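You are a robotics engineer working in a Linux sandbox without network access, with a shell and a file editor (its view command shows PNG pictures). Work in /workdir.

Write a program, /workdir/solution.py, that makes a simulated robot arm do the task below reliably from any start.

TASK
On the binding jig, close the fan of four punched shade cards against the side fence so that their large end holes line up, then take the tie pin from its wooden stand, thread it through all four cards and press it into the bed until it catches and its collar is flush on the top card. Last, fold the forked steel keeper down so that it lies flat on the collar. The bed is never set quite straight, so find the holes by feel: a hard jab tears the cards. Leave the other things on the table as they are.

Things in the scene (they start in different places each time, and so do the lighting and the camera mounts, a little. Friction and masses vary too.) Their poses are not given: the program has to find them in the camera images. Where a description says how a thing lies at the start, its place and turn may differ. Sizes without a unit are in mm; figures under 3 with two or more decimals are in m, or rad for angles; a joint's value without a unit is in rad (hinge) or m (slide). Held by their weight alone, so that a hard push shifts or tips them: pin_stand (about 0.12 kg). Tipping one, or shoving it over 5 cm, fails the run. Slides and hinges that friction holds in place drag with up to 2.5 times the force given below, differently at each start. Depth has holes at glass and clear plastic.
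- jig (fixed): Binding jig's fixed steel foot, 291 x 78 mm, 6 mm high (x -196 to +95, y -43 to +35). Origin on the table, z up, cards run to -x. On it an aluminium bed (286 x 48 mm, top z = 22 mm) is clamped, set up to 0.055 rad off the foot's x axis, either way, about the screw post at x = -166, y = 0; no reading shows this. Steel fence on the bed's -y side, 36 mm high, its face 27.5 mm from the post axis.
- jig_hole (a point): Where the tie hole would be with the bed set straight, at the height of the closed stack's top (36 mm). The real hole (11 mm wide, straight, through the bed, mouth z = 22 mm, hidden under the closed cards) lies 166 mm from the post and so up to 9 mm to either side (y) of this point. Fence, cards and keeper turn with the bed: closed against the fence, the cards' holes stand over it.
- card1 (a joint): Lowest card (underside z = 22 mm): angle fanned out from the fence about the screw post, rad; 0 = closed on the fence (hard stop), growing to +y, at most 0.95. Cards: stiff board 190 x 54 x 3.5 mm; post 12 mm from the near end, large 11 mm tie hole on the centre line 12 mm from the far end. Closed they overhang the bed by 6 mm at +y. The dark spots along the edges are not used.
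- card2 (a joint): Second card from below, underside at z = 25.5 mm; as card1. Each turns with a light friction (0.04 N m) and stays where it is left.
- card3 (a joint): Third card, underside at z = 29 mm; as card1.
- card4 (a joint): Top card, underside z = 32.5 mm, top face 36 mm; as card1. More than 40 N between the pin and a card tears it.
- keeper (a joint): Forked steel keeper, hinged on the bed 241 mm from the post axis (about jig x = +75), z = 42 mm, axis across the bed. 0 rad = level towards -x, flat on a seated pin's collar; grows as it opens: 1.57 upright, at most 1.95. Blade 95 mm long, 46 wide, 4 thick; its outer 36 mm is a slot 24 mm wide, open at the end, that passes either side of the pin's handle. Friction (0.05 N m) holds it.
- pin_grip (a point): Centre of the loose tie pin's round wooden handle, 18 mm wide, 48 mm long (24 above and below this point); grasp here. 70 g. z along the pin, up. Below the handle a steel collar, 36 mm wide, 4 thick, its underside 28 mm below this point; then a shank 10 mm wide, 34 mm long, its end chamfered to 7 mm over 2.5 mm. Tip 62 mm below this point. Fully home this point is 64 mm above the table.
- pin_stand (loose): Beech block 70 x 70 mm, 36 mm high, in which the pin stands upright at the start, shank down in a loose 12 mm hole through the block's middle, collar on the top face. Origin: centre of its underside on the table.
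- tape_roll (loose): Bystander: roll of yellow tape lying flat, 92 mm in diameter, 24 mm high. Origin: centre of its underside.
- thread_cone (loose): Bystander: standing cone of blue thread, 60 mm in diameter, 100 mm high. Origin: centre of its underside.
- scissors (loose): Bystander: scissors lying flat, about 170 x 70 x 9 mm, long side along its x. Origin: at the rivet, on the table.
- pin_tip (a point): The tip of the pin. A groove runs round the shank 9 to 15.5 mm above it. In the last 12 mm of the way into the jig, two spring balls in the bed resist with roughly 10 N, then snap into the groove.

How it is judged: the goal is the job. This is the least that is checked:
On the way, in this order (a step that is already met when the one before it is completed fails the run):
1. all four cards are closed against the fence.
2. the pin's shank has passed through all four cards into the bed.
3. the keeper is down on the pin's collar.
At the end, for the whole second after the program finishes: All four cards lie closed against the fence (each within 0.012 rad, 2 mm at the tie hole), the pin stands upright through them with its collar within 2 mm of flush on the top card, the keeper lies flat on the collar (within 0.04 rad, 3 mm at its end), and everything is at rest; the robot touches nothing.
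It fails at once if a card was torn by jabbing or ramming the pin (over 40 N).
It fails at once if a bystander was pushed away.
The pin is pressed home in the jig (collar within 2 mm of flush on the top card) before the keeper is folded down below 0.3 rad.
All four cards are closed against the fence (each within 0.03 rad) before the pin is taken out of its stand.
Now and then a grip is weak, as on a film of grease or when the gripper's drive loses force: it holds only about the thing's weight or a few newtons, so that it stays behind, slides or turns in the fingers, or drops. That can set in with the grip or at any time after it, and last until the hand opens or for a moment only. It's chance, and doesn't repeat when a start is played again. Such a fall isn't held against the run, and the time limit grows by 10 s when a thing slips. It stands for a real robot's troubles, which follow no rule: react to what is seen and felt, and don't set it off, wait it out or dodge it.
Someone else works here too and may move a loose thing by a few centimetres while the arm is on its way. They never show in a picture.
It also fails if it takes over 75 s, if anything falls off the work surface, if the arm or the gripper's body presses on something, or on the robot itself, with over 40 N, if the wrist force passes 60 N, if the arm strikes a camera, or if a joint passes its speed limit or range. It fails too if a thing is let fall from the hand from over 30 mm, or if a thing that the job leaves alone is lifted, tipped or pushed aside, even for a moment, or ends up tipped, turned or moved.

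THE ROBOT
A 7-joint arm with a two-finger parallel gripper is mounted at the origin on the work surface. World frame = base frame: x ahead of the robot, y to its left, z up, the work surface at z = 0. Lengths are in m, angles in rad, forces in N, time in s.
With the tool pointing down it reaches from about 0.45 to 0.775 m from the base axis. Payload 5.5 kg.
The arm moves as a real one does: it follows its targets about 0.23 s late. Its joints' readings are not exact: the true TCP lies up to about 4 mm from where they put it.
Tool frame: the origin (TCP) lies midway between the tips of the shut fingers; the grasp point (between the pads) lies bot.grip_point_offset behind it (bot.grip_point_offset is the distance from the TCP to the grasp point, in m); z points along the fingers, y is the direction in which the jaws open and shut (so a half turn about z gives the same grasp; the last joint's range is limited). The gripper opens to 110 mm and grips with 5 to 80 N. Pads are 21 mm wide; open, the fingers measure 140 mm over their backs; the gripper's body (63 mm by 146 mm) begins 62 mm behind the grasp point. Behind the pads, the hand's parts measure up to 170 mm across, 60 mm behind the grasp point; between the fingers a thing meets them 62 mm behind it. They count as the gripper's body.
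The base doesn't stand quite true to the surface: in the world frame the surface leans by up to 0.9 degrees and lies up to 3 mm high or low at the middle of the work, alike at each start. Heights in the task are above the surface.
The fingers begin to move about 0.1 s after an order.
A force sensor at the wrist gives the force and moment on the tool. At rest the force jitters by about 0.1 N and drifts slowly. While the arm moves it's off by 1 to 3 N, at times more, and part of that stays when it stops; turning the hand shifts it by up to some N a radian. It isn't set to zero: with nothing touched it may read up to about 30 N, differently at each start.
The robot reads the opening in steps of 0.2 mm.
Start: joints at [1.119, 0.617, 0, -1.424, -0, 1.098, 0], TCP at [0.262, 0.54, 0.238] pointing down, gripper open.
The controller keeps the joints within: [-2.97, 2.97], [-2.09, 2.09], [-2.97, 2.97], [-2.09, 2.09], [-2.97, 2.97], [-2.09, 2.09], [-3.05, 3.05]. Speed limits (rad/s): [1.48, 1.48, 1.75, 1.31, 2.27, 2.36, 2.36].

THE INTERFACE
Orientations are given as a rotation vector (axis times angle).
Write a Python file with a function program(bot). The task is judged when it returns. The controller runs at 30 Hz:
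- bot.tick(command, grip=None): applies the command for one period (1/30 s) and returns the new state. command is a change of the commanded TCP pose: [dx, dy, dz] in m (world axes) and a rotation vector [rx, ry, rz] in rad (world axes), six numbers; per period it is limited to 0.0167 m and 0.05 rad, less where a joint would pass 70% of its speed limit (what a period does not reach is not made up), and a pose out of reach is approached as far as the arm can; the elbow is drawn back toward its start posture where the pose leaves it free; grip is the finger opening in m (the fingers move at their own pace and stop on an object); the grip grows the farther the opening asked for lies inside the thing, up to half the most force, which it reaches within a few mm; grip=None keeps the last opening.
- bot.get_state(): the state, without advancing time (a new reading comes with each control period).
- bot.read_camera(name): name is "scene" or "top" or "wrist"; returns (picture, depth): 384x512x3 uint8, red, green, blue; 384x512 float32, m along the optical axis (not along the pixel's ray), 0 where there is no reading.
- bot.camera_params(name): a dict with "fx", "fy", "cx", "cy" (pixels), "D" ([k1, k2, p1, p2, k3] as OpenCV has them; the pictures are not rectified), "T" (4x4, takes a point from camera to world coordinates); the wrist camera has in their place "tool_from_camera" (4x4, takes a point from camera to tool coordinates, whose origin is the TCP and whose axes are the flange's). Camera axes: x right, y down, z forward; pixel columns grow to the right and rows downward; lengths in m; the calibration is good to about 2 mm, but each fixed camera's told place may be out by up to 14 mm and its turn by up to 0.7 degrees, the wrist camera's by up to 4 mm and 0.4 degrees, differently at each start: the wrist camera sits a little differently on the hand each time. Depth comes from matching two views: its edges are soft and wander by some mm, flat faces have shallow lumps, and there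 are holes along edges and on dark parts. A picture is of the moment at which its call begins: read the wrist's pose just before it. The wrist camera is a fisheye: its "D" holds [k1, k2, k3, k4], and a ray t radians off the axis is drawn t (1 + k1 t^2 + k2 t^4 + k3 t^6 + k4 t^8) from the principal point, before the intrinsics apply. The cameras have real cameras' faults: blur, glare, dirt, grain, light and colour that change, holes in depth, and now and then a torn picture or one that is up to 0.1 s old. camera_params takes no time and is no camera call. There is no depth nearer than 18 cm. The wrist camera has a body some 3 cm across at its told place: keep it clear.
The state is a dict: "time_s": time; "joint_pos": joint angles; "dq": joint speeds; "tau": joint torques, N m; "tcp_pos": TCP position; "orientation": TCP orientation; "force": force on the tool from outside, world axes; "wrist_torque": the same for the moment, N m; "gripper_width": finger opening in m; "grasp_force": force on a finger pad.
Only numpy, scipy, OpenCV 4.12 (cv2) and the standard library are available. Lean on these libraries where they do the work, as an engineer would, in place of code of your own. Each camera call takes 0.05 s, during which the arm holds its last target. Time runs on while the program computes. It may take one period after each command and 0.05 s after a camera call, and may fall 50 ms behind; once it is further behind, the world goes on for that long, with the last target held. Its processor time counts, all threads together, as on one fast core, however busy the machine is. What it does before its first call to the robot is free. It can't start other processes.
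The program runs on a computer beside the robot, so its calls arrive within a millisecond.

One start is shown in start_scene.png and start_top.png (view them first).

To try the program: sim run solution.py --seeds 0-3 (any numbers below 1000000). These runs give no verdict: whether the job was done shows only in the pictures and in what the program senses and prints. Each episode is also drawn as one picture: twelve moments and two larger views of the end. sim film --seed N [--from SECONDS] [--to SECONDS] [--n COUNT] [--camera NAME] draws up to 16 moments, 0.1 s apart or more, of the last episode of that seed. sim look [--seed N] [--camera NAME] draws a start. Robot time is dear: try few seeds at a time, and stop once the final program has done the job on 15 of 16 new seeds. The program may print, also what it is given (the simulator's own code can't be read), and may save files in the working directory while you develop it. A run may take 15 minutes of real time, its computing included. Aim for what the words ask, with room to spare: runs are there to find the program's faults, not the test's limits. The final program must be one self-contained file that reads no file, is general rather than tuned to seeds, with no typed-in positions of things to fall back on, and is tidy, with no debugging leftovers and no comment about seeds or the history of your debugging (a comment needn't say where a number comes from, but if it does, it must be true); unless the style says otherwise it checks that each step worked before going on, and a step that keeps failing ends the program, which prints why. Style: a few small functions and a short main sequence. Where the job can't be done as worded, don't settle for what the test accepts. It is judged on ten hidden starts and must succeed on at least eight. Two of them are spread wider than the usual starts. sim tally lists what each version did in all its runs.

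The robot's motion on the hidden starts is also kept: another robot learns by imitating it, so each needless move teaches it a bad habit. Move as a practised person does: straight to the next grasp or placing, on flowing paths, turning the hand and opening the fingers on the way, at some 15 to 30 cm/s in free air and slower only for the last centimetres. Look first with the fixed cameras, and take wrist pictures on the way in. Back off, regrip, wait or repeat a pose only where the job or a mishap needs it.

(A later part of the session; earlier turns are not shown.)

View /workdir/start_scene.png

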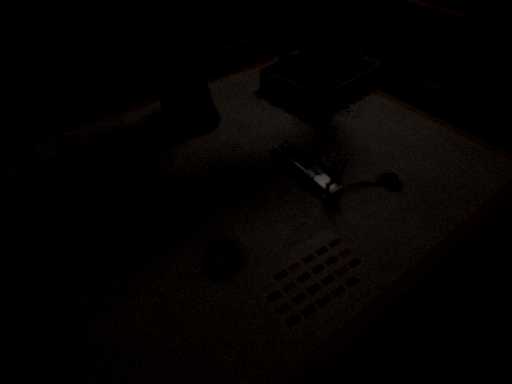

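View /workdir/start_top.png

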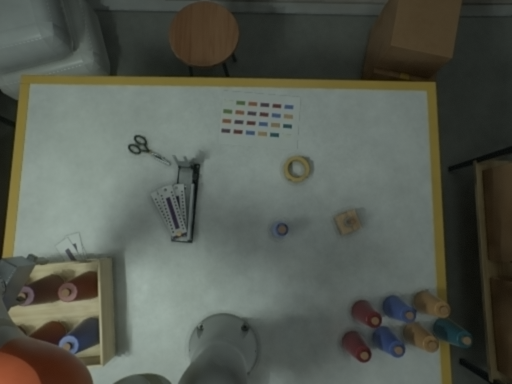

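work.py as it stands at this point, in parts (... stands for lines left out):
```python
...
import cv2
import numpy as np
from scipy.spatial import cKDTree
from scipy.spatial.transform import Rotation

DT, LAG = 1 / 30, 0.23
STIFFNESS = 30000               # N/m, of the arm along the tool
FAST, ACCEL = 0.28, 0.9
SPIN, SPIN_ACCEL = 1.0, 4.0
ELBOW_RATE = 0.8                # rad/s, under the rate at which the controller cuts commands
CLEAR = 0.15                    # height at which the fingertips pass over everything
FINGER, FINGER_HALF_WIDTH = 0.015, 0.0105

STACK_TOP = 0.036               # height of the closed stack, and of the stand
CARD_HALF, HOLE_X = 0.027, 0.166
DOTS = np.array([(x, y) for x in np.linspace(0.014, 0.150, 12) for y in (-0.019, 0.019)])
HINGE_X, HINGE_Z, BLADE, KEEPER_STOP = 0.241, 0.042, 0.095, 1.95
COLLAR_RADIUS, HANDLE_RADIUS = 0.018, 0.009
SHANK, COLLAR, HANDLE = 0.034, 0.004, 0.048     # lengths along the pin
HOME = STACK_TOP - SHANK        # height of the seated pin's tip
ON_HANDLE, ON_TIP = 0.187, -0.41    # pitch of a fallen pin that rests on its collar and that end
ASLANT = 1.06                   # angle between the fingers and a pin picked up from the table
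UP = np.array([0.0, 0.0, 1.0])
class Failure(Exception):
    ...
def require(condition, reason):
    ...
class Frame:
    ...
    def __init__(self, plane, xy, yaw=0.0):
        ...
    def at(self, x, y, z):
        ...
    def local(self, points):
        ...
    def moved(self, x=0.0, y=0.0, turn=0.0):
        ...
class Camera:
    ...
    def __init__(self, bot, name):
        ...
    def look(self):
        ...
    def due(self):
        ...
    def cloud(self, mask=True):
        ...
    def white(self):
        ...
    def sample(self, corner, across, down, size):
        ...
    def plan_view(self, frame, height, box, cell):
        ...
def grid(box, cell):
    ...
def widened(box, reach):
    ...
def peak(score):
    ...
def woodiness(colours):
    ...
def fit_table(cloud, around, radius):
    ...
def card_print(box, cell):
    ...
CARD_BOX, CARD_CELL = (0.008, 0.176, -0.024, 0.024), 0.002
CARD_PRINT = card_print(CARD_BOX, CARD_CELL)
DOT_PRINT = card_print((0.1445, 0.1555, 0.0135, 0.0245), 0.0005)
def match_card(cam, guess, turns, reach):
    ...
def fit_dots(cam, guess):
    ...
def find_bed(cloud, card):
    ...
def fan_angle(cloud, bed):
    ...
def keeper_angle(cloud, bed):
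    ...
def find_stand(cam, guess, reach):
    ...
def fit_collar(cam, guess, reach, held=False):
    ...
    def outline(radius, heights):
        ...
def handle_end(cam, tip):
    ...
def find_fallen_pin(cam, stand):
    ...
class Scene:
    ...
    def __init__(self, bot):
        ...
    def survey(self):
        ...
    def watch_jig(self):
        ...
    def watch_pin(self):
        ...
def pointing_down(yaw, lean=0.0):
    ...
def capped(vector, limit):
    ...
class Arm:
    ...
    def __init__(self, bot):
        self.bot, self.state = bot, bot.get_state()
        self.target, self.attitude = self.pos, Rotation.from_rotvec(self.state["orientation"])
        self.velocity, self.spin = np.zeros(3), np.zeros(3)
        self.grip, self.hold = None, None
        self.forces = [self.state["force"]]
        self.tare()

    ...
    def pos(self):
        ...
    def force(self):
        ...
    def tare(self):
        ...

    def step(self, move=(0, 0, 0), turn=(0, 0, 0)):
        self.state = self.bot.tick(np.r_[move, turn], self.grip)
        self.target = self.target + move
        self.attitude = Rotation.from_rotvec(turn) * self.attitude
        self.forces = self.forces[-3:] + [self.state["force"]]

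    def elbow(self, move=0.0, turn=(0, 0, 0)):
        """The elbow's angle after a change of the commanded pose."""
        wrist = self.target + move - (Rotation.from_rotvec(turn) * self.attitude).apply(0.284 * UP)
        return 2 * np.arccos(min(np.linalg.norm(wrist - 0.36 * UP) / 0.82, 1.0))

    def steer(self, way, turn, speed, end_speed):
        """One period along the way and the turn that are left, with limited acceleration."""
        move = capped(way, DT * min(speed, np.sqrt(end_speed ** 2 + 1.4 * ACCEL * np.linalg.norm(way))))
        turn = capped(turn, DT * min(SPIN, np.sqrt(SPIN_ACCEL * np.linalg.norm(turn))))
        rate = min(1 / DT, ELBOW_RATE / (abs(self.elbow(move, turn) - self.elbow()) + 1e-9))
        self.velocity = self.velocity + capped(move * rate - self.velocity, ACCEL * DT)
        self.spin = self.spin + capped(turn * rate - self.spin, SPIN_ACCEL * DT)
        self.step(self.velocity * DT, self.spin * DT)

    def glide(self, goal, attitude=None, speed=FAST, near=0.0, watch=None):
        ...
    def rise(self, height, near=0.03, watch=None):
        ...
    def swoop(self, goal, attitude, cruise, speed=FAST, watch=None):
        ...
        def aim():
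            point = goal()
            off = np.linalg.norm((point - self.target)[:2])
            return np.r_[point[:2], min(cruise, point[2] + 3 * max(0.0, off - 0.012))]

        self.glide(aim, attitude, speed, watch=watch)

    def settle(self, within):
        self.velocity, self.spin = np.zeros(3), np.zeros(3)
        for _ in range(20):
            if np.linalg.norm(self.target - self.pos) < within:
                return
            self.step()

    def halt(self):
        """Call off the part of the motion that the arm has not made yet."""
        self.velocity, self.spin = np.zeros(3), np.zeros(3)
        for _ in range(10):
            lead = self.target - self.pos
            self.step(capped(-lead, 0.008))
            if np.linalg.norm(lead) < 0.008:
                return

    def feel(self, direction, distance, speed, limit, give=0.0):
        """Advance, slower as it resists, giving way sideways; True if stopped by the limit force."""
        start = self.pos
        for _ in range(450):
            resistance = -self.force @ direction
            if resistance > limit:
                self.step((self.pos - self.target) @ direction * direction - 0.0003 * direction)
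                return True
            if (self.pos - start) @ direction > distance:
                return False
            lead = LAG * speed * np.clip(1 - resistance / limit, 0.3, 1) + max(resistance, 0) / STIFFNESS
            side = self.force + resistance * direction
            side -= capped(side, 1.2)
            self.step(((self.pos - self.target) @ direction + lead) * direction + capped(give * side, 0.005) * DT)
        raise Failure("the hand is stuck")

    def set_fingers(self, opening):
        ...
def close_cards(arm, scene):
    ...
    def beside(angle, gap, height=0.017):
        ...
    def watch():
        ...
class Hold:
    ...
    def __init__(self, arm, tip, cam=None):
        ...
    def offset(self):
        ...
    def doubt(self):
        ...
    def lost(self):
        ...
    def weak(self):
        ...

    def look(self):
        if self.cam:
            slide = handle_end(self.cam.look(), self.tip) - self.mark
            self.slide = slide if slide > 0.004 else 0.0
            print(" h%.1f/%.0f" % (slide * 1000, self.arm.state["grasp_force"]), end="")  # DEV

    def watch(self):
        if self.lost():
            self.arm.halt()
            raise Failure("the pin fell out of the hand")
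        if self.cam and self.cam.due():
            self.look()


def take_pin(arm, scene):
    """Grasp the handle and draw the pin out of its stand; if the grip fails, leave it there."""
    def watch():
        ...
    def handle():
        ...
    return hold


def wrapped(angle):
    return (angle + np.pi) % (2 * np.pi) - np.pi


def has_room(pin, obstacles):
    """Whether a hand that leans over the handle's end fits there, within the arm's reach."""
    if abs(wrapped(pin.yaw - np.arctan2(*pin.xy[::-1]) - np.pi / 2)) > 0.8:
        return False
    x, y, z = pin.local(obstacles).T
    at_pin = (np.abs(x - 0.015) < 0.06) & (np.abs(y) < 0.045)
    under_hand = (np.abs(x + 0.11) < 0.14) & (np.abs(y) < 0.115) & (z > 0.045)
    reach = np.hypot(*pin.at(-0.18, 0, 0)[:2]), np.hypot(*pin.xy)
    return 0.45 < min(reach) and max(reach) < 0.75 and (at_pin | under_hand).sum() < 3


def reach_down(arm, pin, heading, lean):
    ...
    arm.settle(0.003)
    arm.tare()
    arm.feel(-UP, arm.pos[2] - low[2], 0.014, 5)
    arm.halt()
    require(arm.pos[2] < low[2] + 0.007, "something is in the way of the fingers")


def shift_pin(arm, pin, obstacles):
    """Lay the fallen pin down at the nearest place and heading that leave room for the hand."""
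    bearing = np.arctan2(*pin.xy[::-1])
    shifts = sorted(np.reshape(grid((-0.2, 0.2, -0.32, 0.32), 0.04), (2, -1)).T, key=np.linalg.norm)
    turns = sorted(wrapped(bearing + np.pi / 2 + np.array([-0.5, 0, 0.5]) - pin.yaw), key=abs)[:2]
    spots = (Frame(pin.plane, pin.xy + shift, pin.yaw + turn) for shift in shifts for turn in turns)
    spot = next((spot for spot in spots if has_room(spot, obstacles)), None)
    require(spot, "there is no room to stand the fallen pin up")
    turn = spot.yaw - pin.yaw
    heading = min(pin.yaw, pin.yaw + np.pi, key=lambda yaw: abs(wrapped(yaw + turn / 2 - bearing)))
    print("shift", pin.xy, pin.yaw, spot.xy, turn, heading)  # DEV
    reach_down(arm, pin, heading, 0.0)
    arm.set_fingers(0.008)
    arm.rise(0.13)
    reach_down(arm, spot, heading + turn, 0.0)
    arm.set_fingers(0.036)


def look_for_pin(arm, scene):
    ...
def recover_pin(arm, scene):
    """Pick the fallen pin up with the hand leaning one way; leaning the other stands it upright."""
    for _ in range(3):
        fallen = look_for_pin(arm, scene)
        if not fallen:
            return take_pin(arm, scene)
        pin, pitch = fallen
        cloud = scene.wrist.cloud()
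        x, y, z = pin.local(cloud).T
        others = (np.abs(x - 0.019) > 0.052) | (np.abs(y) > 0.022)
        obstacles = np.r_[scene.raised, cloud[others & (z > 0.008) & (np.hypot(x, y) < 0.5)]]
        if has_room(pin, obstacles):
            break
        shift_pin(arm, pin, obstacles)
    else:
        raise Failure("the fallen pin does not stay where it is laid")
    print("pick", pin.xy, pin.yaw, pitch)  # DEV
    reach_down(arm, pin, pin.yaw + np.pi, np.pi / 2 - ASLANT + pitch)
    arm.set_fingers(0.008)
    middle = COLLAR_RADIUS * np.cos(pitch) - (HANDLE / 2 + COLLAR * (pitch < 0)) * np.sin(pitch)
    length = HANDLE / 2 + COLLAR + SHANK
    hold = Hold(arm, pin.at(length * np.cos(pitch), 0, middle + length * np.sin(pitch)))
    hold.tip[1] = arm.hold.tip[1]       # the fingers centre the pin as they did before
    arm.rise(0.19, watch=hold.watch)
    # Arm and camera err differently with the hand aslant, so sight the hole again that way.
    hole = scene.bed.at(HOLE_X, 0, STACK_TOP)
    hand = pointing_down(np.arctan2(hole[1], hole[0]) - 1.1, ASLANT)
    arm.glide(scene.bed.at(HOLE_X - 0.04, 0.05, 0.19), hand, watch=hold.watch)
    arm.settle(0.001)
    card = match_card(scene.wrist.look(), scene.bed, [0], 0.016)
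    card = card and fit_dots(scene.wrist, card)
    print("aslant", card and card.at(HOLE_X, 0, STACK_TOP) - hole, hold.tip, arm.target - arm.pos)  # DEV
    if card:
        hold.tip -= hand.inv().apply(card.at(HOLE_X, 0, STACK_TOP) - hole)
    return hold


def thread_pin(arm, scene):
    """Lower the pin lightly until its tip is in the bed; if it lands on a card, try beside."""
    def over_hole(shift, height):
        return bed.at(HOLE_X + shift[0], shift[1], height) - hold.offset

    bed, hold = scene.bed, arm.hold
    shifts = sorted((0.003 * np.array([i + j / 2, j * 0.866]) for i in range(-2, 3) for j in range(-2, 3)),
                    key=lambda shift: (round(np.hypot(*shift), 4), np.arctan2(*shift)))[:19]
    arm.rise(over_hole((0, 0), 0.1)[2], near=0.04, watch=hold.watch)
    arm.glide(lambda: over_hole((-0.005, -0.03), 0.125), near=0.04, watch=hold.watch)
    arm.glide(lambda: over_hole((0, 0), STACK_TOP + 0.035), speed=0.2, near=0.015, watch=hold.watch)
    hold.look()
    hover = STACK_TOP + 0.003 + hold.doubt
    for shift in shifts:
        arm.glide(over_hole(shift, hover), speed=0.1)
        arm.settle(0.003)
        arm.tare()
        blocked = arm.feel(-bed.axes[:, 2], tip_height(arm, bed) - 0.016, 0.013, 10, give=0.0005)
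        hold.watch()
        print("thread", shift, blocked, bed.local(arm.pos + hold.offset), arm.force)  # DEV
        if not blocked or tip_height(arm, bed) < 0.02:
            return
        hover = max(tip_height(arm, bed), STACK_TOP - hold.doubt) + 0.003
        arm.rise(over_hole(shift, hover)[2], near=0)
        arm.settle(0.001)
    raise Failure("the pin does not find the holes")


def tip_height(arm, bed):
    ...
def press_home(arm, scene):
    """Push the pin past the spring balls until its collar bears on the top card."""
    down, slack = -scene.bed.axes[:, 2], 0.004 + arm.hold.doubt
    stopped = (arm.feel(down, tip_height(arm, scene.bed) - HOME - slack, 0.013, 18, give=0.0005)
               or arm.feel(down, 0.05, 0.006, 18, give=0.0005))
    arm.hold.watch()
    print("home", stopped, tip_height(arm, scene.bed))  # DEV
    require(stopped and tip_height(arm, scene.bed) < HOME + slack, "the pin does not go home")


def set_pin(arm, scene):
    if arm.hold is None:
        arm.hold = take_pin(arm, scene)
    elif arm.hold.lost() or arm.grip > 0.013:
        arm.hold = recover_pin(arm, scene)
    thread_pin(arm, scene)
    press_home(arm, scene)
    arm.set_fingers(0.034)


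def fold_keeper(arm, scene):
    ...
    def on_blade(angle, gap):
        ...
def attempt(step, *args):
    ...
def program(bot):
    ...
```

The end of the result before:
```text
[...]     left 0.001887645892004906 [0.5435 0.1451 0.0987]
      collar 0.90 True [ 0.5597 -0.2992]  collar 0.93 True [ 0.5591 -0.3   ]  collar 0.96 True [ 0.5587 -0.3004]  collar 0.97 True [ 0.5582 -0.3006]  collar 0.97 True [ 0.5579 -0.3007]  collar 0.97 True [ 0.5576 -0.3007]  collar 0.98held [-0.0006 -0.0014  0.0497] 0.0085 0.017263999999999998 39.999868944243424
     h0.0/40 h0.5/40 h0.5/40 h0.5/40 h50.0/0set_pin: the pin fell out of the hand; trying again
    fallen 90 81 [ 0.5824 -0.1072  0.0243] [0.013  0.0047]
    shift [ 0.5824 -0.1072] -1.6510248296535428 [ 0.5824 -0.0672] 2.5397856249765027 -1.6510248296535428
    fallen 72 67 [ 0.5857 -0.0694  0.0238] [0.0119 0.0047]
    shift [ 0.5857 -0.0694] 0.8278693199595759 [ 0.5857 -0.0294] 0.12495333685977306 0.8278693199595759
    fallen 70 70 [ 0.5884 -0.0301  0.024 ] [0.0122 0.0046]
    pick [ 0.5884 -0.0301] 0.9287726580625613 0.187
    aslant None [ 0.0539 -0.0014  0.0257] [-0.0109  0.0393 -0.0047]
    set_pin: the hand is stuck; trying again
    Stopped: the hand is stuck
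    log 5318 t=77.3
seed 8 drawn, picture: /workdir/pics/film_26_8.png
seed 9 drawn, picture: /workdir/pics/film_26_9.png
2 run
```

```bash
cd /workdir; python3 - <<'E'
import pickle,numpy as np,cv2
np.set_printoptions(precision=2,suppress=True,linewidth=220)
lim=np.array([1.48,1.48,1.75,1.31,2.27,2.36,2.36])
ims=[]
for k,t1 in (('1726',42),('5318',48)):
  o=pickle.load(open('d/r%s.pkl'%k,'rb'));print(k)
  for s,c,g in o['log'][::18]:
    if 10<s['time_s']<t1: print('%.1f'%s['time_s'],(s['tcp_pos']*1000).round(),((c-s['tcp_pos'])*1000).round(),s['joint_pos'],round(max(abs(s['dq'])/lim),2),np.argmax(abs(s['dq'])/lim)+1,round(s['gripper_width']*1000))
  ims+=[p[2][0][...,::-1] for p in o['pics'][-3:]]
cv2.imwrite('a.png',np.vstack([np.hstack(ims[:3]),np.hstack(ims[3:])]))
E
```

View /workdir/a.png

View /workdir/pics/film_26_8.png

```text
1726
10.1 [637. -18. 163.] [ -1.  23. -24.] [-0.02  0.79 -0.01 -1.34  0.01  1.02 -0.2 ] 0.13 1 18
10.8 [637.  14. 100.] [ 0.  1. -8.] [ 0.03  0.87 -0.01 -1.36  0.01  0.91 -0.15] 0.06 2 8
11.3 [637.  15.  89.] [ 0. -0. -2.] [ 0.03  0.89 -0.01 -1.36  0.01  0.89 -0.15] 0.01 2 8
11.9 [637.  15.  83.] [ 0. -0. -2.] [ 0.03  0.9  -0.01 -1.36  0.01  0.88 -0.15] 0.01 2 8
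12.6 [638.  15.  76.] [ 0. -0. -2.] [ 0.03  0.91 -0.   -1.36  0.    0.87 -0.15] 0.01 2 8
13.2 [638.  15.  69.] [ 0. -0. -2.] [ 0.02  0.92 -0.   -1.36  0.    0.86 -0.15] 0.01 2 8
13.8 [638.  15. 114.] [-0. -0. 51.] [ 0.02  0.86 -0.   -1.35  0.    0.93 -0.15] 0.22 2 36
14.4 [638.  14. 179.] [ 4. -4. -1.] [ 0.02  0.77 -0.   -1.33  0.    1.05 -0.15] 0.02 7 36
15.0 [699. -52. 158.] [ 31. -38. -13.] [-0.11  0.94  0.07 -1.07 -0.06  1.14 -0.57] 0.58 4 36
15.6 [ 745. -105.   87.] [ -1.   1. -41.] [-0.18  1.16  0.11 -0.82 -0.11  1.17 -0.98] 0.16 2 36
16.2 [ 743. -103.   33.] [-0.  0. -3.] [-0.17  1.23  0.08 -0.83 -0.09  1.09 -1.01] 0.02 3 36
16.8 [ 743. -103.   27.] [ 0. -0. -2.] [-0.16  1.24  0.06 -0.83 -0.07  1.08 -1.02] 0.02 3 36
17.4 [ 743. -103.   21.] [ 0. -0. -2.] [-0.16  1.24  0.05 -0.82 -0.05  1.08 -1.02] 0.01 3 36
18.0 [ 743. -103.   15.] [ 0. -0. -2.] [-0.15  1.25  0.04 -0.82 -0.04  1.07 -1.03] 0.01 2 36
18.6 [ 742. -103.   10.] [ 0. -0.  1.] [-0.15  1.26  0.03 -0.82 -0.03  1.06 -1.03] 0.01 3 31
19.2 [ 743. -103.   56.] [-1.  1. 54.] [-0.15  1.19  0.02 -0.83 -0.02  1.12 -1.03] 0.22 2 17
19.8 [712. -52. 142.] [-32.  47.   1.] [-0.06  0.98 -0.03 -1.02  0.03  1.14 -0.71] 0.53 4 17
20.4 [624.  84. 138.] [-29.  43.  -2.] [ 0.22  0.81 -0.14 -1.38  0.12  0.96  0.02] 0.53 7 17
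21.0 [585. 141. 135.] [-1.  1.  0.] [ 0.39  0.77 -0.23 -1.48  0.21  0.92  0.66] 0.39 7 17
21.6 [585. 142. 135.] [0. 0. 0.] [ 0.44  0.78 -0.31 -1.48  0.28  0.92  1.21] 0.39 7 17
22.2 [585. 143.  83.] [ -0.  -0. -41.] [ 0.46  0.86 -0.33 -1.49  0.34  0.84  1.66] 0.2 2 17
22.8 [585. 142.  28.] [ 0.  0. -2.] [ 0.4   0.95 -0.25 -1.49  0.3   0.75  1.73] 0.05 3 17
23.4 [585. 142.  21.] [ 0.  0. -3.] [ 0.37  0.95 -0.2  -1.48  0.25  0.73  1.77] 0.04 3 17
24.0 [585. 142.  14.] [ 0.  0. -2.] [ 0.34  0.96 -0.16 -1.48  0.2   0.71  1.81] 0.04 3 17
24.6 [585. 142.   7.] [ 0.  0. -3.] [ 0.32  0.97 -0.13 -1.48  0.16  0.7   1.83] 0.03 3 17
25.2 [585. 142.   5.] [ 0. -0.  3.] [ 0.31  0.98 -0.1  -1.48  0.13  0.69  1.85] 0.02 3 36
25.8 [586. 143.  92.] [-1. -0. 60.] [ 0.3   0.82 -0.09 -1.49  0.09  0.83  1.88] 0.29 2 36
26.4 [585. 142. 179.] [-0. -0.  1.] [ 0.26  0.69 -0.02 -1.46  0.02  0.99  1.65] 0.34 7 36
27.0 [585. 142. 180.] [0. 0. 0.] [ 0.17  0.69  0.1  -1.46 -0.08  0.99  1.13] 0.38 7 36
27.6 [585. 142. 180.] [0. 0. 0.] [ 0.1   0.7   0.21 -1.46 -0.16  1.    0.58] 0.39 7 36
28.2 [585. 143. 176.] [  0.   1. -21.] [ 0.08  0.71  0.24 -1.46 -0.18  1.    0.22] 0.08 2 36
28.9 [585. 144. 143.] [ 0.  0. -0.] [ 0.03  0.8   0.19 -1.4   0.06  1.03  0.43] 0.21 5 36
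29.4 [585. 144. 142.] [ 0. -0.  0.] [-0.07  0.83  0.18 -1.42  0.34  1.03  0.72] 0.2 7 36
30.1 [586. 145. 136.] [ -0.  -1. -28.] [-0.19  0.83  0.22 -1.55  0.62  0.91  0.98] 0.2 5 36
30.6 [586. 144.  46.] [ -0.   0. -11.] [-0.26  0.99  0.28 -1.59  0.74  0.72  0.97] 0.12 2 36
31.2 [586. 144.  32.] [ 0.  0. -2.] [-0.29  1.03  0.31 -1.58  0.72  0.69  0.98] 0.02 3 36
31.9 [586. 144.  26.] [ 0.  0. -2.] [-0.3   1.04  0.34 -1.58  0.69  0.67  0.99] 0.02 3 36
32.5 [586. 144.  20.] [ 0.  0. -2.] [-0.32  1.06  0.36 -1.58  0.67  0.66  1.  ] 0.02 3 36
33.0 [586. 144.  14.] [ 0.  0. -2.] [-0.33  1.08  0.38 -1.57  0.64  0.64  1.01] 0.02 2 36
33.6 [586. 144.  13.] [ 0.  0. 14.] [-0.34  1.08  0.39 -1.57  0.62  0.64  1.02] 0.04 2 17
34.2 [587. 144. 126.] [-1. -2. 55.] [-0.34  0.86  0.39 -1.62  0.6   0.77  1.16] 0.34 2 17
34.9 [586.  84. 199.] [  1. -24.  -7.] [-0.2   0.63  0.23 -1.6   0.32  0.87  1.36] 0.35 5 17
35.5 [585.  60. 188.] [2. 1. 3.] [ 0.26  0.59 -0.09 -1.65 -0.22  0.79  1.73] 0.59 1 17
36.0 [585.  59. 188.] [2. 2. 4.] [ 0.73  0.74 -0.39 -1.68 -0.71  0.86  2.13] 0.41 1 17
36.7 [587.  60. 192.] [ 5. -8. -0.] [ 0.89  0.88 -0.51 -1.68 -0.88  0.93  2.27] 0.02 2 17
37.3 [636.  -8. 176.] [ 12.  -8. -23.] [ 0.77  0.95 -0.55 -1.64 -0.93  0.81  2.24] 0.17 2 17
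37.9 [638.  11. 118.] [-1.  2. -9.] [ 0.78  1.07 -0.53 -1.58 -0.9   0.8   2.3 ] 0.09 2 17
38.5 [637.  13. 107.] [ 0. -0. -3.] [ 0.79  1.1  -0.54 -1.57 -0.89  0.79  2.32] 0.02 2 17
39.1 [637.  13. 100.] [ 0. -0. -2.] [ 0.79  1.12 -0.55 -1.57 -0.88  0.78  2.32] 0.02 2 17
39.7 [638.  13.  93.] [ 0. -0. -3.] [ 0.8   1.13 -0.56 -1.56 -0.87  0.77  2.32] 0.02 2 17
40.3 [638.  13.  93.] [-0. -1.  1.] [ 0.8   1.14 -0.56 -1.56 -0.86  0.76  2.32] 0.01 3 17
40.9 [637.  10.  92.] [-0.  0.  2.] [ 0.81  1.14 -0.57 -1.57 -0.86  0.75  2.32] 0.01 2 17
41.5 [635.  12.  92.] [-0.  0. -2.] [ 0.81  1.14 -0.58 -1.57 -0.85  0.75  2.32] 0.02 2 17
5318
10.7 [571. -77. 188.] [-0. -4. -1.] [-0.13  0.63 -0.   -1.55  0.    0.97 -0.28] 0.11 1 8
11.3 [572. -78. 179.] [  3.  -9. -11.] [-0.13  0.64 -0.   -1.55  0.    0.95 -0.28] 0.04 7 36
11.9 [ 581. -108.  141.] [ 1. -2. -2.] [-0.12  0.73 -0.1  -1.52  0.08  0.9   0.05] 0.35 7 36
12.5 [ 582. -110.  139.] [ 0. -0.  0.] [-0.05  0.74 -0.21 -1.52  0.18  0.9   0.58] 0.38 7 36
13.1 [ 582. -110.  125.] [ -0.  -0. -34.] [ 0.    0.77 -0.28 -1.52  0.25  0.89  1.11] 0.29 7 36
13.7 [ 582. -110.   38.] [-0.  0. -7.] [-0.03  0.91 -0.23 -1.52  0.27  0.74  1.27] 0.06 3 36
14.3 [ 582. -110.   28.] [ 0.  0. -3.] [-0.06  0.92 -0.18 -1.52  0.22  0.72  1.31] 0.04 3 36
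14.9 [ 582. -110.   21.] [ 0.  0. -2.] [-0.09  0.93 -0.15 -1.52  0.18  0.7   1.34] 0.03 3 36
15.5 [ 582. -110.   14.] [ 0.  0. -3.] [-0.11  0.94 -0.12 -1.52  0.15  0.69  1.36] 0.03 3 36
16.1 [ 582. -110.    8.] [ 0. -0.  1.] [-0.12  0.95 -0.09 -1.51  0.12  0.68  1.38] 0.02 5 36
16.7 [ 582. -110.   47.] [-0. -0. 53.] [-0.13  0.88 -0.08 -1.52  0.09  0.74  1.4 ] 0.26 2 17
17.3 [584. -74. 144.] [ 0. 12. -6.] [-0.11  0.72 -0.02 -1.53  0.02  0.9   1.27] 0.27 7 17
17.9 [584. -65. 139.] [0. 0. 0.] [-0.19  0.73  0.11 -1.53 -0.1   0.89  0.77] 0.37 7 17
18.5 [584. -65. 139.] [ 0. -0.  0.] [-0.26  0.73  0.22 -1.53 -0.19  0.9   0.24] 0.38 7 17
19.1 [584. -65. 139.] [ 0. -0.  0.] [-0.32  0.74  0.3  -1.53 -0.26  0.91 -0.31] 0.39 7 17
19.7 [585. -65.  81.] [ -1.   0. -39.] [-0.32  0.84  0.31 -1.54 -0.32  0.81 -0.73] 0.2 2 17
20.3 [584. -65.  31.] [ 0. -0. -2.] [-0.27  0.92  0.24 -1.54 -0.29  0.72 -0.79] 0.05 3 17
20.9 [584. -65.  25.] [ 0. -0. -2.] [-0.24  0.92  0.19 -1.54 -0.24  0.7  -0.83] 0.04 3 17
21.5 [584. -65.  18.] [ 0. -0. -3.] [-0.21  0.93  0.15 -1.53 -0.19  0.69 -0.86] 0.03 3 17
22.1 [584. -65.  11.] [ 0. -0. -2.] [-0.19  0.94  0.12 -1.53 -0.16  0.68 -0.89] 0.03 3 17
22.7 [584. -65.   8.] [0. 0. 3.] [-0.18  0.95  0.1  -1.53 -0.13  0.67 -0.91] 0.02 5 36
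23.3 [585. -65.  96.] [-1.  0. 59.] [-0.17  0.79  0.09 -1.54 -0.09  0.81 -0.93] 0.29 2 36
23.9 [584. -65. 179.] [-0.  0.  1.] [-0.13  0.66  0.02 -1.51 -0.02  0.96 -0.71] 0.34 7 36
24.6 [584. -65. 179.] [  1.  -1. -14.] [-0.06  0.67 -0.07 -1.51  0.05  0.96 -0.32] 0.03 2 36
25.2 [588. -67. 134.] [  0.   0. -29.] [-0.14  0.74  0.03 -1.52 -0.03  0.88 -0.67] 0.32 7 36
25.8 [588. -67.  42.] [ -0.   0. -11.] [-0.16  0.89  0.07 -1.53 -0.08  0.73 -0.88] 0.09 2 36
26.4 [588. -67.  28.] [-0. -0. -3.] [-0.15  0.91  0.05 -1.52 -0.07  0.71 -0.9 ] 0.01 2 36
27.0 [588. -67.  21.] [ 0. -0. -3.] [-0.14  0.93  0.04 -1.52 -0.05  0.69 -0.9 ] 0.01 2 36
27.6 [588. -67.  14.] [ 0. -0. -3.] [-0.14  0.94  0.03 -1.52 -0.04  0.68 -0.91] 0.01 2 36
28.2 [588. -67.   8.] [ 0. -0.  1.] [-0.13  0.95  0.03 -1.52 -0.04  0.67 -0.92] 0.01 3 31
28.8 [588. -67.  54.] [-0.  0. 54.] [-0.13  0.87  0.02 -1.53 -0.03  0.75 -0.92] 0.27 2 17
29.4 [588. -28. 147.] [ -1.  12. -17.] [-0.08  0.71  0.05 -1.53 -0.04  0.9  -0.96] 0.09 1 17
30.0 [588. -24.  57.] [ -0.  -3. -27.] [-0.07  0.86  0.04 -1.54 -0.04  0.74 -0.96] 0.18 2 17
30.6 [587. -27.  30.] [ 0. -0. -3.] [-0.07  0.91  0.03 -1.54 -0.03  0.7  -0.97] 0.02 2 17
31.2 [587. -27.  23.] [ 0. -0. -3.] [-0.06  0.92  0.02 -1.53 -0.03  0.69 -0.98] 0.01 2 17
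31.8 [587. -27.  16.] [ 0. -0. -3.] [-0.06  0.93  0.02 -1.53 -0.02  0.68 -0.98] 0.01 2 17
32.4 [587. -27.   9.] [ 0.  0. -3.] [-0.06  0.94  0.01 -1.53 -0.02  0.67 -0.99] 0.02 2 17
33.0 [587. -27.  18.] [ 0. -0. 35.] [-0.05  0.93  0.01 -1.53 -0.02  0.68 -0.99] 0.14 2 36
33.6 [588. -27. 153.] [-1.  0. 32.] [-0.05  0.7   0.01 -1.52 -0.01  0.91 -0.97] 0.19 2 36
34.2 [587. -27. 180.] [0. 0. 0.] [ 0.02  0.67 -0.1  -1.51  0.07  0.97 -0.55] 0.36 7 36
34.8 [588. -27. 167.] [  1.  -1. -21.] [ 0.04  0.69 -0.14 -1.5   0.13  0.97 -0.24] 0.15 7 36
35.4 [590. -28. 145.] [ 0. -0.  0.] [-0.07  0.77 -0.12 -1.45  0.33  1.04  0.08] 0.25 7 36
36.0 [590. -27. 145.] [ 0. -0.  0.] [-0.19  0.78 -0.07 -1.49  0.54  1.04  0.43] 0.24 7 36
36.6 [590. -27. 145.] [-0. -0.  0.] [-0.31  0.75 -0.01 -1.61  0.77  0.93  0.75] 0.21 4 36
37.2 [591. -27. 106.] [ -1.  -0. -42.] [-0.42  0.79  0.1  -1.77  1.05  0.7   0.9 ] 0.23 2 36
37.8 [590. -28.  39.] [ 0.  0. -3.] [-0.51  0.93  0.21 -1.76  1.12  0.56  0.81] 0.05 3 36
38.4 [590. -28.  32.] [ 0. -0. -3.] [-0.55  0.96  0.26 -1.76  1.08  0.53  0.82] 0.05 3 36
39.0 [590. -28.  25.] [ 0. -0. -2.] [-0.58  0.98  0.31 -1.75  1.04  0.49  0.84] 0.04 3 36
39.6 [590. -28.  18.] [ 0. -0. -3.] [-0.62  1.    0.35 -1.75  1.    0.46  0.85] 0.04 3 36
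40.2 [590. -28.  15.] [0. 0. 6.] [-0.64  1.02  0.39 -1.75  0.95  0.44  0.88] 0.04 5 17
40.8 [591. -28. 112.] [-1.  1. 58.] [-0.62  0.8   0.36 -1.79  0.86  0.56  1.08] 0.4 2 16
41.4 [573.  31. 204.] [-16.  58.  -1.] [-0.31  0.5   0.22 -1.85  0.55  0.58  1.47] 0.65 1 16
42.0 [546. 119. 194.] [-12.  47.  -3.] [ 0.3   0.45 -0.09 -1.86  0.02  0.53  1.97] 0.65 1 16
42.6 [544. 125. 193.] [-9. 40. -2.] [ 0.75  0.57 -0.36 -1.8  -0.49  0.7   2.23] 0.39 1 16
43.2 [545. 126. 195.] [-10.  40.  -4.] [ 1.    0.73 -0.48 -1.8  -0.82  0.83  2.32] 0.13 1 16
43.8 [545. 126. 196.] [-11.  39.  -5.] [ 1.02  0.76 -0.5  -1.8  -0.86  0.85  2.32] 0.0 1 16
44.5 [579.  79. 191.] [ 13.  10. -19.] [ 0.94  0.78 -0.54 -1.8  -0.9   0.75  2.29] 0.21 1 16
45.1 [601.  74. 136.] [-13.  46. -25.] [ 0.9   0.92 -0.54 -1.73 -0.9   0.68  2.35] 0.15 2 16
45.7 [599.  80. 114.] [-11.  39.  -5.] [ 0.91  0.98 -0.54 -1.72 -0.89  0.66  2.38] 0.01 5 16
46.3 [599.  80. 115.] [-11.  39.  -3.] [ 0.92  0.97 -0.55 -1.72 -0.88  0.66  2.37] 0.01 1 16
46.9 [599.  80. 119.] [-11.  39.  -3.] [ 0.92  0.97 -0.56 -1.72 -0.87  0.66  2.36] 0.01 3 16
47.5 [598.  80. 122.] [-11.  39.  -3.] [ 0.93  0.96 -0.56 -1.73 -0.86  0.66  2.35] 0.01 7 16
```

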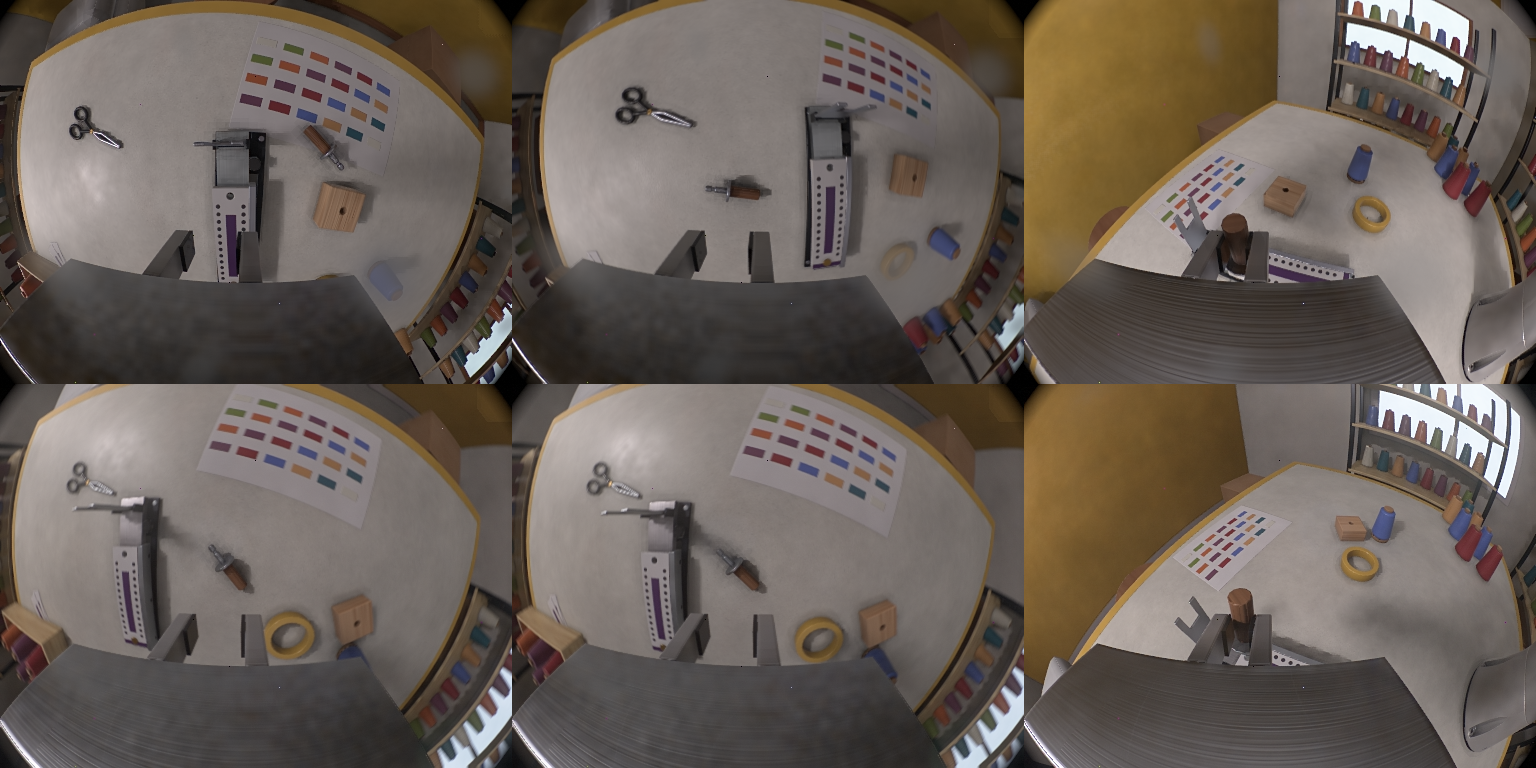

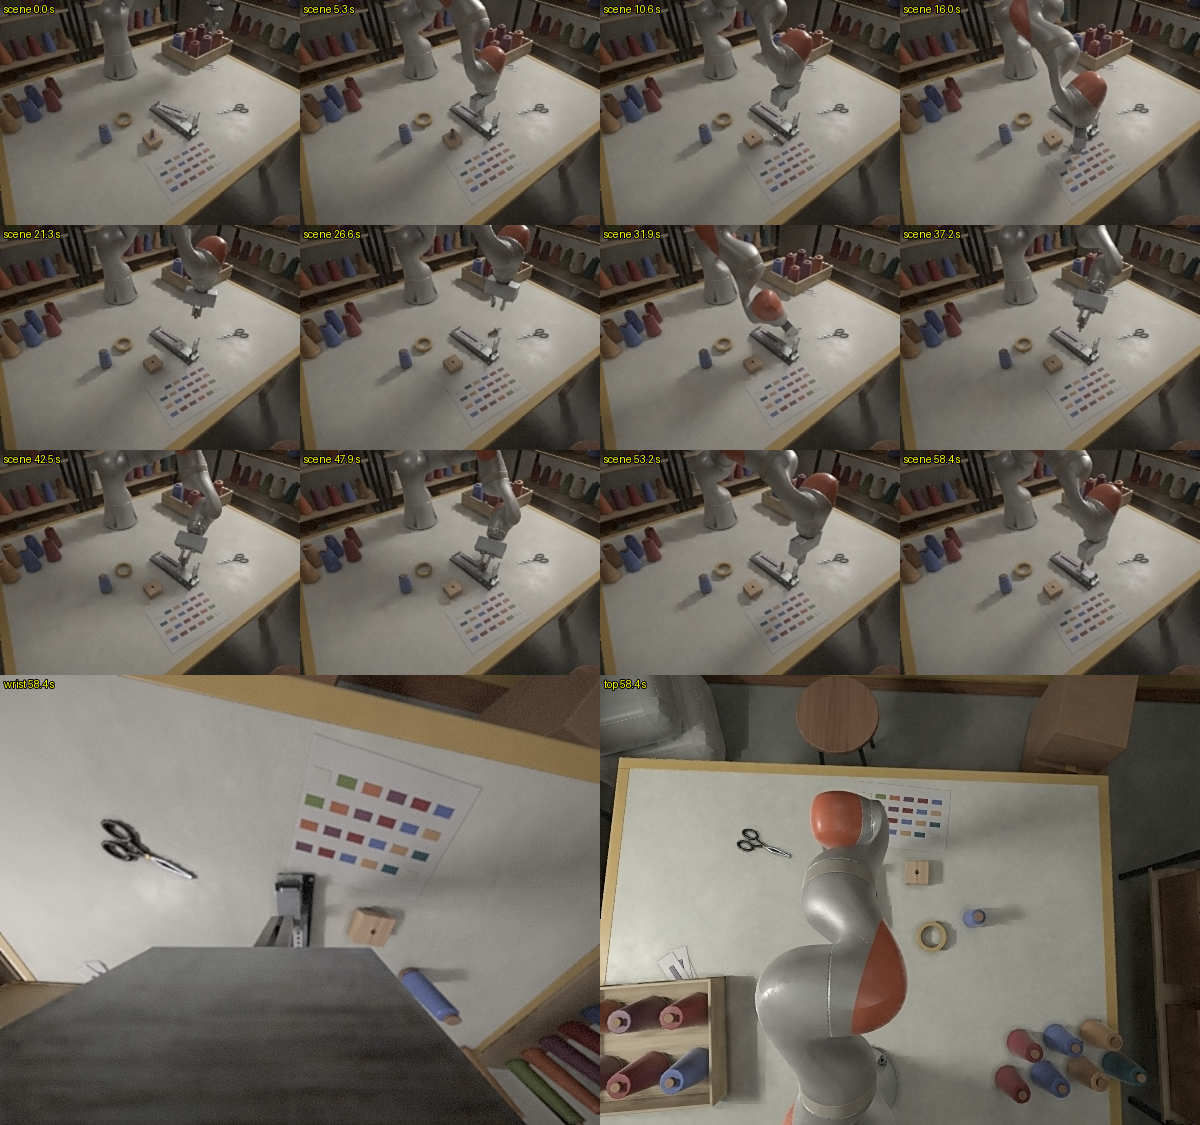

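```bash
cd /workdir; python3 - <<'E'
s=open('work.py').read()
def rep(a,b,n=1):
    global s
    assert s.count(a)==n,a
    s=s.replace(a,b)
def between(a,b,new):
    global s
    i=s.index(a);j=s.index(b,i);s=s[:i]+new+s[j:]
between("    def elbow(","    def steer(",'''    def top_rate(self, move, turn):
        """How many such changes of pose the shoulder and elbow can follow in a second."""
        before = self.target - self.attitude.apply(0.284 * UP)
        after = self.target + move - (Rotation.from_rotvec(turn) * self.attitude).apply(0.284 * UP)
        elbow = 2 * np.arccos(np.minimum(np.linalg.norm([before, after] - 0.36 * UP, axis=1) / 0.82, 1))
        return 1 / max(DT, np.ptp(elbow) / ELBOW_RATE, np.linalg.norm(after - before) / FAST)

''')
rep("rate = min(1 / DT, ELBOW_RATE / (abs(self.elbow(move, turn) - self.elbow()) + 1e-9))","rate = self.top_rate(move, turn)")
rep('''    def settle(self, within):
        self.velocity, self.spin = np.zeros(3), np.zeros(3)
        for _ in range(20):
            if np.linalg.norm(self.target - self.pos) < within:
                return
            self.step()
''','''    def settle(self, within):
        """Let the arm catch up; if it does not, the controller has cut some commands short."""
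        self.velocity, self.spin = np.zeros(3), np.zeros(3)
        for _ in range(30):
            if np.linalg.norm(self.target - self.pos) < within:
                return
            self.step()
        self.target, self.attitude = self.pos, Rotation.from_rotvec(self.state["orientation"])
''')
rep("limit, give=0.0):","limit, give=0.0, watch=None):")
rep('''        raise Failure("the hand is stuck")''','''            if watch:
                watch()
        raise Failure("the hand is stuck")''')
rep("        self.grip, self.hold = None, None\n","        self.grip = self.hold = self.dropped = None\n")
rep('''    def watch(self):
        if self.lost():
            self.arm.halt()
            raise Failure("the pin fell out of the hand")
''','''    def check(self):
        if self.lost():
            self.arm.hold, self.arm.dropped = None, self
            self.arm.halt()
            raise Failure("the pin fell out of the hand")

    def watch(self):
        self.check()
''')
rep('''    if arm.hold is None:
        arm.hold = take_pin(arm, scene)
    elif arm.hold.lost() or arm.grip > 0.013:
        arm.hold = recover_pin(arm, scene)
''','''    if not arm.hold:
        arm.hold = recover_pin(arm, scene) if arm.dropped else take_pin(arm, scene)
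''')
rep("arm.hold.tip[1]       #","arm.dropped.tip[1]    #")
rep("over_hole(shift, hover), speed=0.1)","over_hole(shift, hover), speed=0.1, watch=hold.check)")
rep("0.013, 10, give=0.0005)","0.013, 10, GIVE, hold.check)")
rep("give=0.0005)","GIVE)",2)
rep("FAST, ACCEL =","GIVE = 0.0005                   # m/s per N at which the pin yields to a sideways force\nFAST, ACCEL =")
rep("HOLE_X - 0.04, 0.05, 0.19), hand","HOLE_X - 0.06, 0.13, 0.17), hand")
rep("over_hole((-0.005, -0.03), 0.125), near","over_hole((-0.005, side), 0.125), near")
rep("    arm.rise(over_hole((0, 0), 0.1)[2]","    side = np.clip(bed.local(arm.pos)[1], -0.03, 0.03)\n    arm.rise(over_hole((0, 0), 0.1)[2]")
between("def has_room","def shift_pin",'''def has_room(pin, obstacles, spare=0.0):
    """Whether a hand that leans over the handle's end fits there, within the arm's reach."""
    x, y, z = pin.local(obstacles).T
    at_pin = (np.abs(x - 0.015) < 0.055 + spare) & (np.abs(y) < 0.04 + spare)
    under_hand = (np.abs(x + 0.11) < 0.135 + spare) & (np.abs(y) < 0.11 + spare) & (z > 0.045)
    reach = np.hypot(*pin.at(-0.18, 0, 0)[:2]), np.hypot(*pin.xy)
    return (abs(wrapped(pin.yaw - np.arctan2(*pin.xy[::-1]) - np.pi / 2)) < 0.8 - 15 * spare
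            and 0.44 + spare < min(reach) and max(reach) < 0.76 - spare and (at_pin | under_hand).sum() < 3)


def reach_down(arm, pin, heading, lean):
    """Bring the fingertips down at the lying pin's handle until they touch the table."""
    low = pin.at(0.004, 0, FINGER_HALF_WIDTH * np.sin(lean))
    arm.glide(low + CLEAR * UP, pointing_down(heading, -lean), near=0.02)
    arm.glide(low + 0.024 * UP, pointing_down(heading, -lean), 0.2)
    arm.settle(0.003)
    arm.tare()
    arm.feel(-UP, 0.034, 0.014, 4)
    arm.glide(arm.pos + 0.001 * UP)
    require(arm.pos[2] < low[2] + 0.01, "something is in the way of the fingers")


''')
rep("if has_room(spot, obstacles)), None)","if has_room(spot, obstacles, 0.015)), None)")
rep("    arm.rise(0.13)\n","    arm.rise(CLEAR)\n")
open('work.py','w').write(s)
E
cat work.py rec.py drop.py > dev.py; F='s/  jig \[[^]]*\] \[[^]]*\]//g;s/  collar [0-9.]* [A-Za-z]* \[[^]]*\]//g;/^closed/d'; echo "$F" > filt; sim run dev.py --seeds 9-11 | sed -f filt
```

```text
seed 9: ran (52.4 s, 0.17 s of it while the program computed)
  peaks (forces smoothed over 0.04 s; joint_speed as a share of its limit): {'wrist_N': 27.08, 'joint_speed': 0.69}
  printed:
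    fence True [0.1253 0.042  0.0171]
    closed [ 0.4209  0.0976 -0.0012] 0.010010447437079073
    left 0.001887645892004906 [0.5435 0.1451 0.0987]
      collar 0.98held [-0.0006 -0.0014  0.0497] 0.0085 0.017263999999999998 39.999868944243424
     h0.0/40 h0.5/40 h0.5/40 h0.5/40 h50.0/0set_pin: the pin fell out of the hand; trying again
    fallen 90 81 [ 0.5824 -0.1072  0.0243] [0.013  0.0047]
    shift [ 0.5824 -0.1072] -1.6510248296535428 [ 0.6224 -0.0272] -2.7433996822030835 1.4905678239362503
    fallen 74 73 [ 0.6271 -0.0277  0.0242] [0.0126 0.0046]
    pick [ 0.6271 -0.0277] 1.9229986702291577 0.187
    aslant [-0.0039  0.0039 -0.0018] [ 0.0572 -0.0014  0.0208] [0.0002 0.0004 0.0008]
    thread [0. 0.] False [0.1651 0.001  0.0157] [-2.1554  0.7276  1.011 ]
    home True 9.902320198715896e-06
    keeper True 0.04119940298432579 0.0
    log 5318 t=51.0
seed 10: ran (12.68 s, 0.17 s of it while the program computed)
  peaks (forces smoothed over 0.04 s; joint_speed as a share of its limit): {'wrist_N': 11.93, 'joint_speed': 0.33}
  printed:
    fence True [0.1254 0.0395 0.0172]
    closed [ 0.4611  0.0347 -0.0027] 0.032729684469167436
    left -0.0001932386927402653 [0.5929 0.0403 0.0979]
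      collar 0.94held [-0.0005  0.0037  0.0497] 0.0085 0.017263999999999998 39.9842258146964
     h0.5/40 h0.5/40 h1.0/40 h0.5/40 h50.0/0set_pin: the pin fell out of the hand; trying again
    fallen 72 72 [ 0.6132 -0.0572  0.0195] [0.0121 0.005 ]
    set_pin: there is no room to stand the fallen pin up; trying again
    fallen 65 63 [ 0.6128 -0.057   0.0199] [0.0126 0.0045]
    Stopped: there is no room to stand the fallen pin up
    log 7265 t=11.3
seed 11: ran (55.22 s, 0.18 s of it while the program computed)
  peaks (forces smoothed over 0.04 s; joint_speed as a share of its limit): {'wrist_N': 35.43, 'joint_speed': 0.67}
  printed:
    fence True [0.1252 0.0467 0.0171]
    closed [ 0.4429  0.1475 -0.0035] 0.03366943931345093
    left -0.0025671837146299197 [0.5765 0.1381 0.1042]
      collar 0.90held [-0.0007 -0.0007  0.0498] 0.008 0.017263999999999998 39.99980274671543
     h-0.5/9 h3.5/2set_pin: the grip on the pin is too weak; trying again
      collar 0.91held [-0.0007 -0.0006  0.0492] 0.0075 0.017263999999999998 39.999571815133095
     h0.0/40 h0.0/40 h0.0/40 h0.0/40 h-23.5/0set_pin: the pin fell out of the hand; trying again
    fallen 81 80 [ 0.5685 -0.0449  0.019 ] [0.0131 0.0049]
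    shift [ 0.5685 -0.0449] -2.1230310122118707 [ 0.6885 -0.0449] -2.6682022483424426 1.0185616413779224
    fallen 77 77 [ 0.6868 -0.0491  0.0213] [0.0132 0.0048]
    pick [ 0.6868 -0.0491] 1.4564194304520672 0.187
    aslant [-0.0002  0.0023 -0.004 ] [ 0.0543 -0.0006  0.0241] [0.0002 0.0004 0.0008]
    thread [0. 0.] True [ 0.1662 -0.0001  0.0364] [-0.9484  1.2666 10.3808]
    thread [-0.0015 -0.0026] True [ 0.1648 -0.0024  0.0367] [ 0.692   1.5808 10.9393]
    thread [-0.003  0.   ] True [ 0.1633 -0.0004  0.0369] [-0.8535 -0.0148 11.969 ]
    thread [-0.0015  0.0026] True [0.1646 0.0022 0.037 ] [-1.8856  0.4906 11.5487]
    thread [0.0015 0.0026] True [0.1675 0.0024 0.0368] [-1.7365  0.6692 11.7314]
    thread [0.003 0.   ] False [ 0.1682 -0.0011  0.0158] [-1.8247 -2.1231  3.9613]
    home True 0.0026763064250404024
    keeper True 0.04423494766551897 0.0
    log 2433 t=53.9
seed 9 drawn, picture: /workdir/pics/film_29_9.png
seed 10 drawn, picture: /workdir/pics/film_29_10.png
seed 11 drawn, picture: /workdir/pics/film_29_11.png
3 run
```

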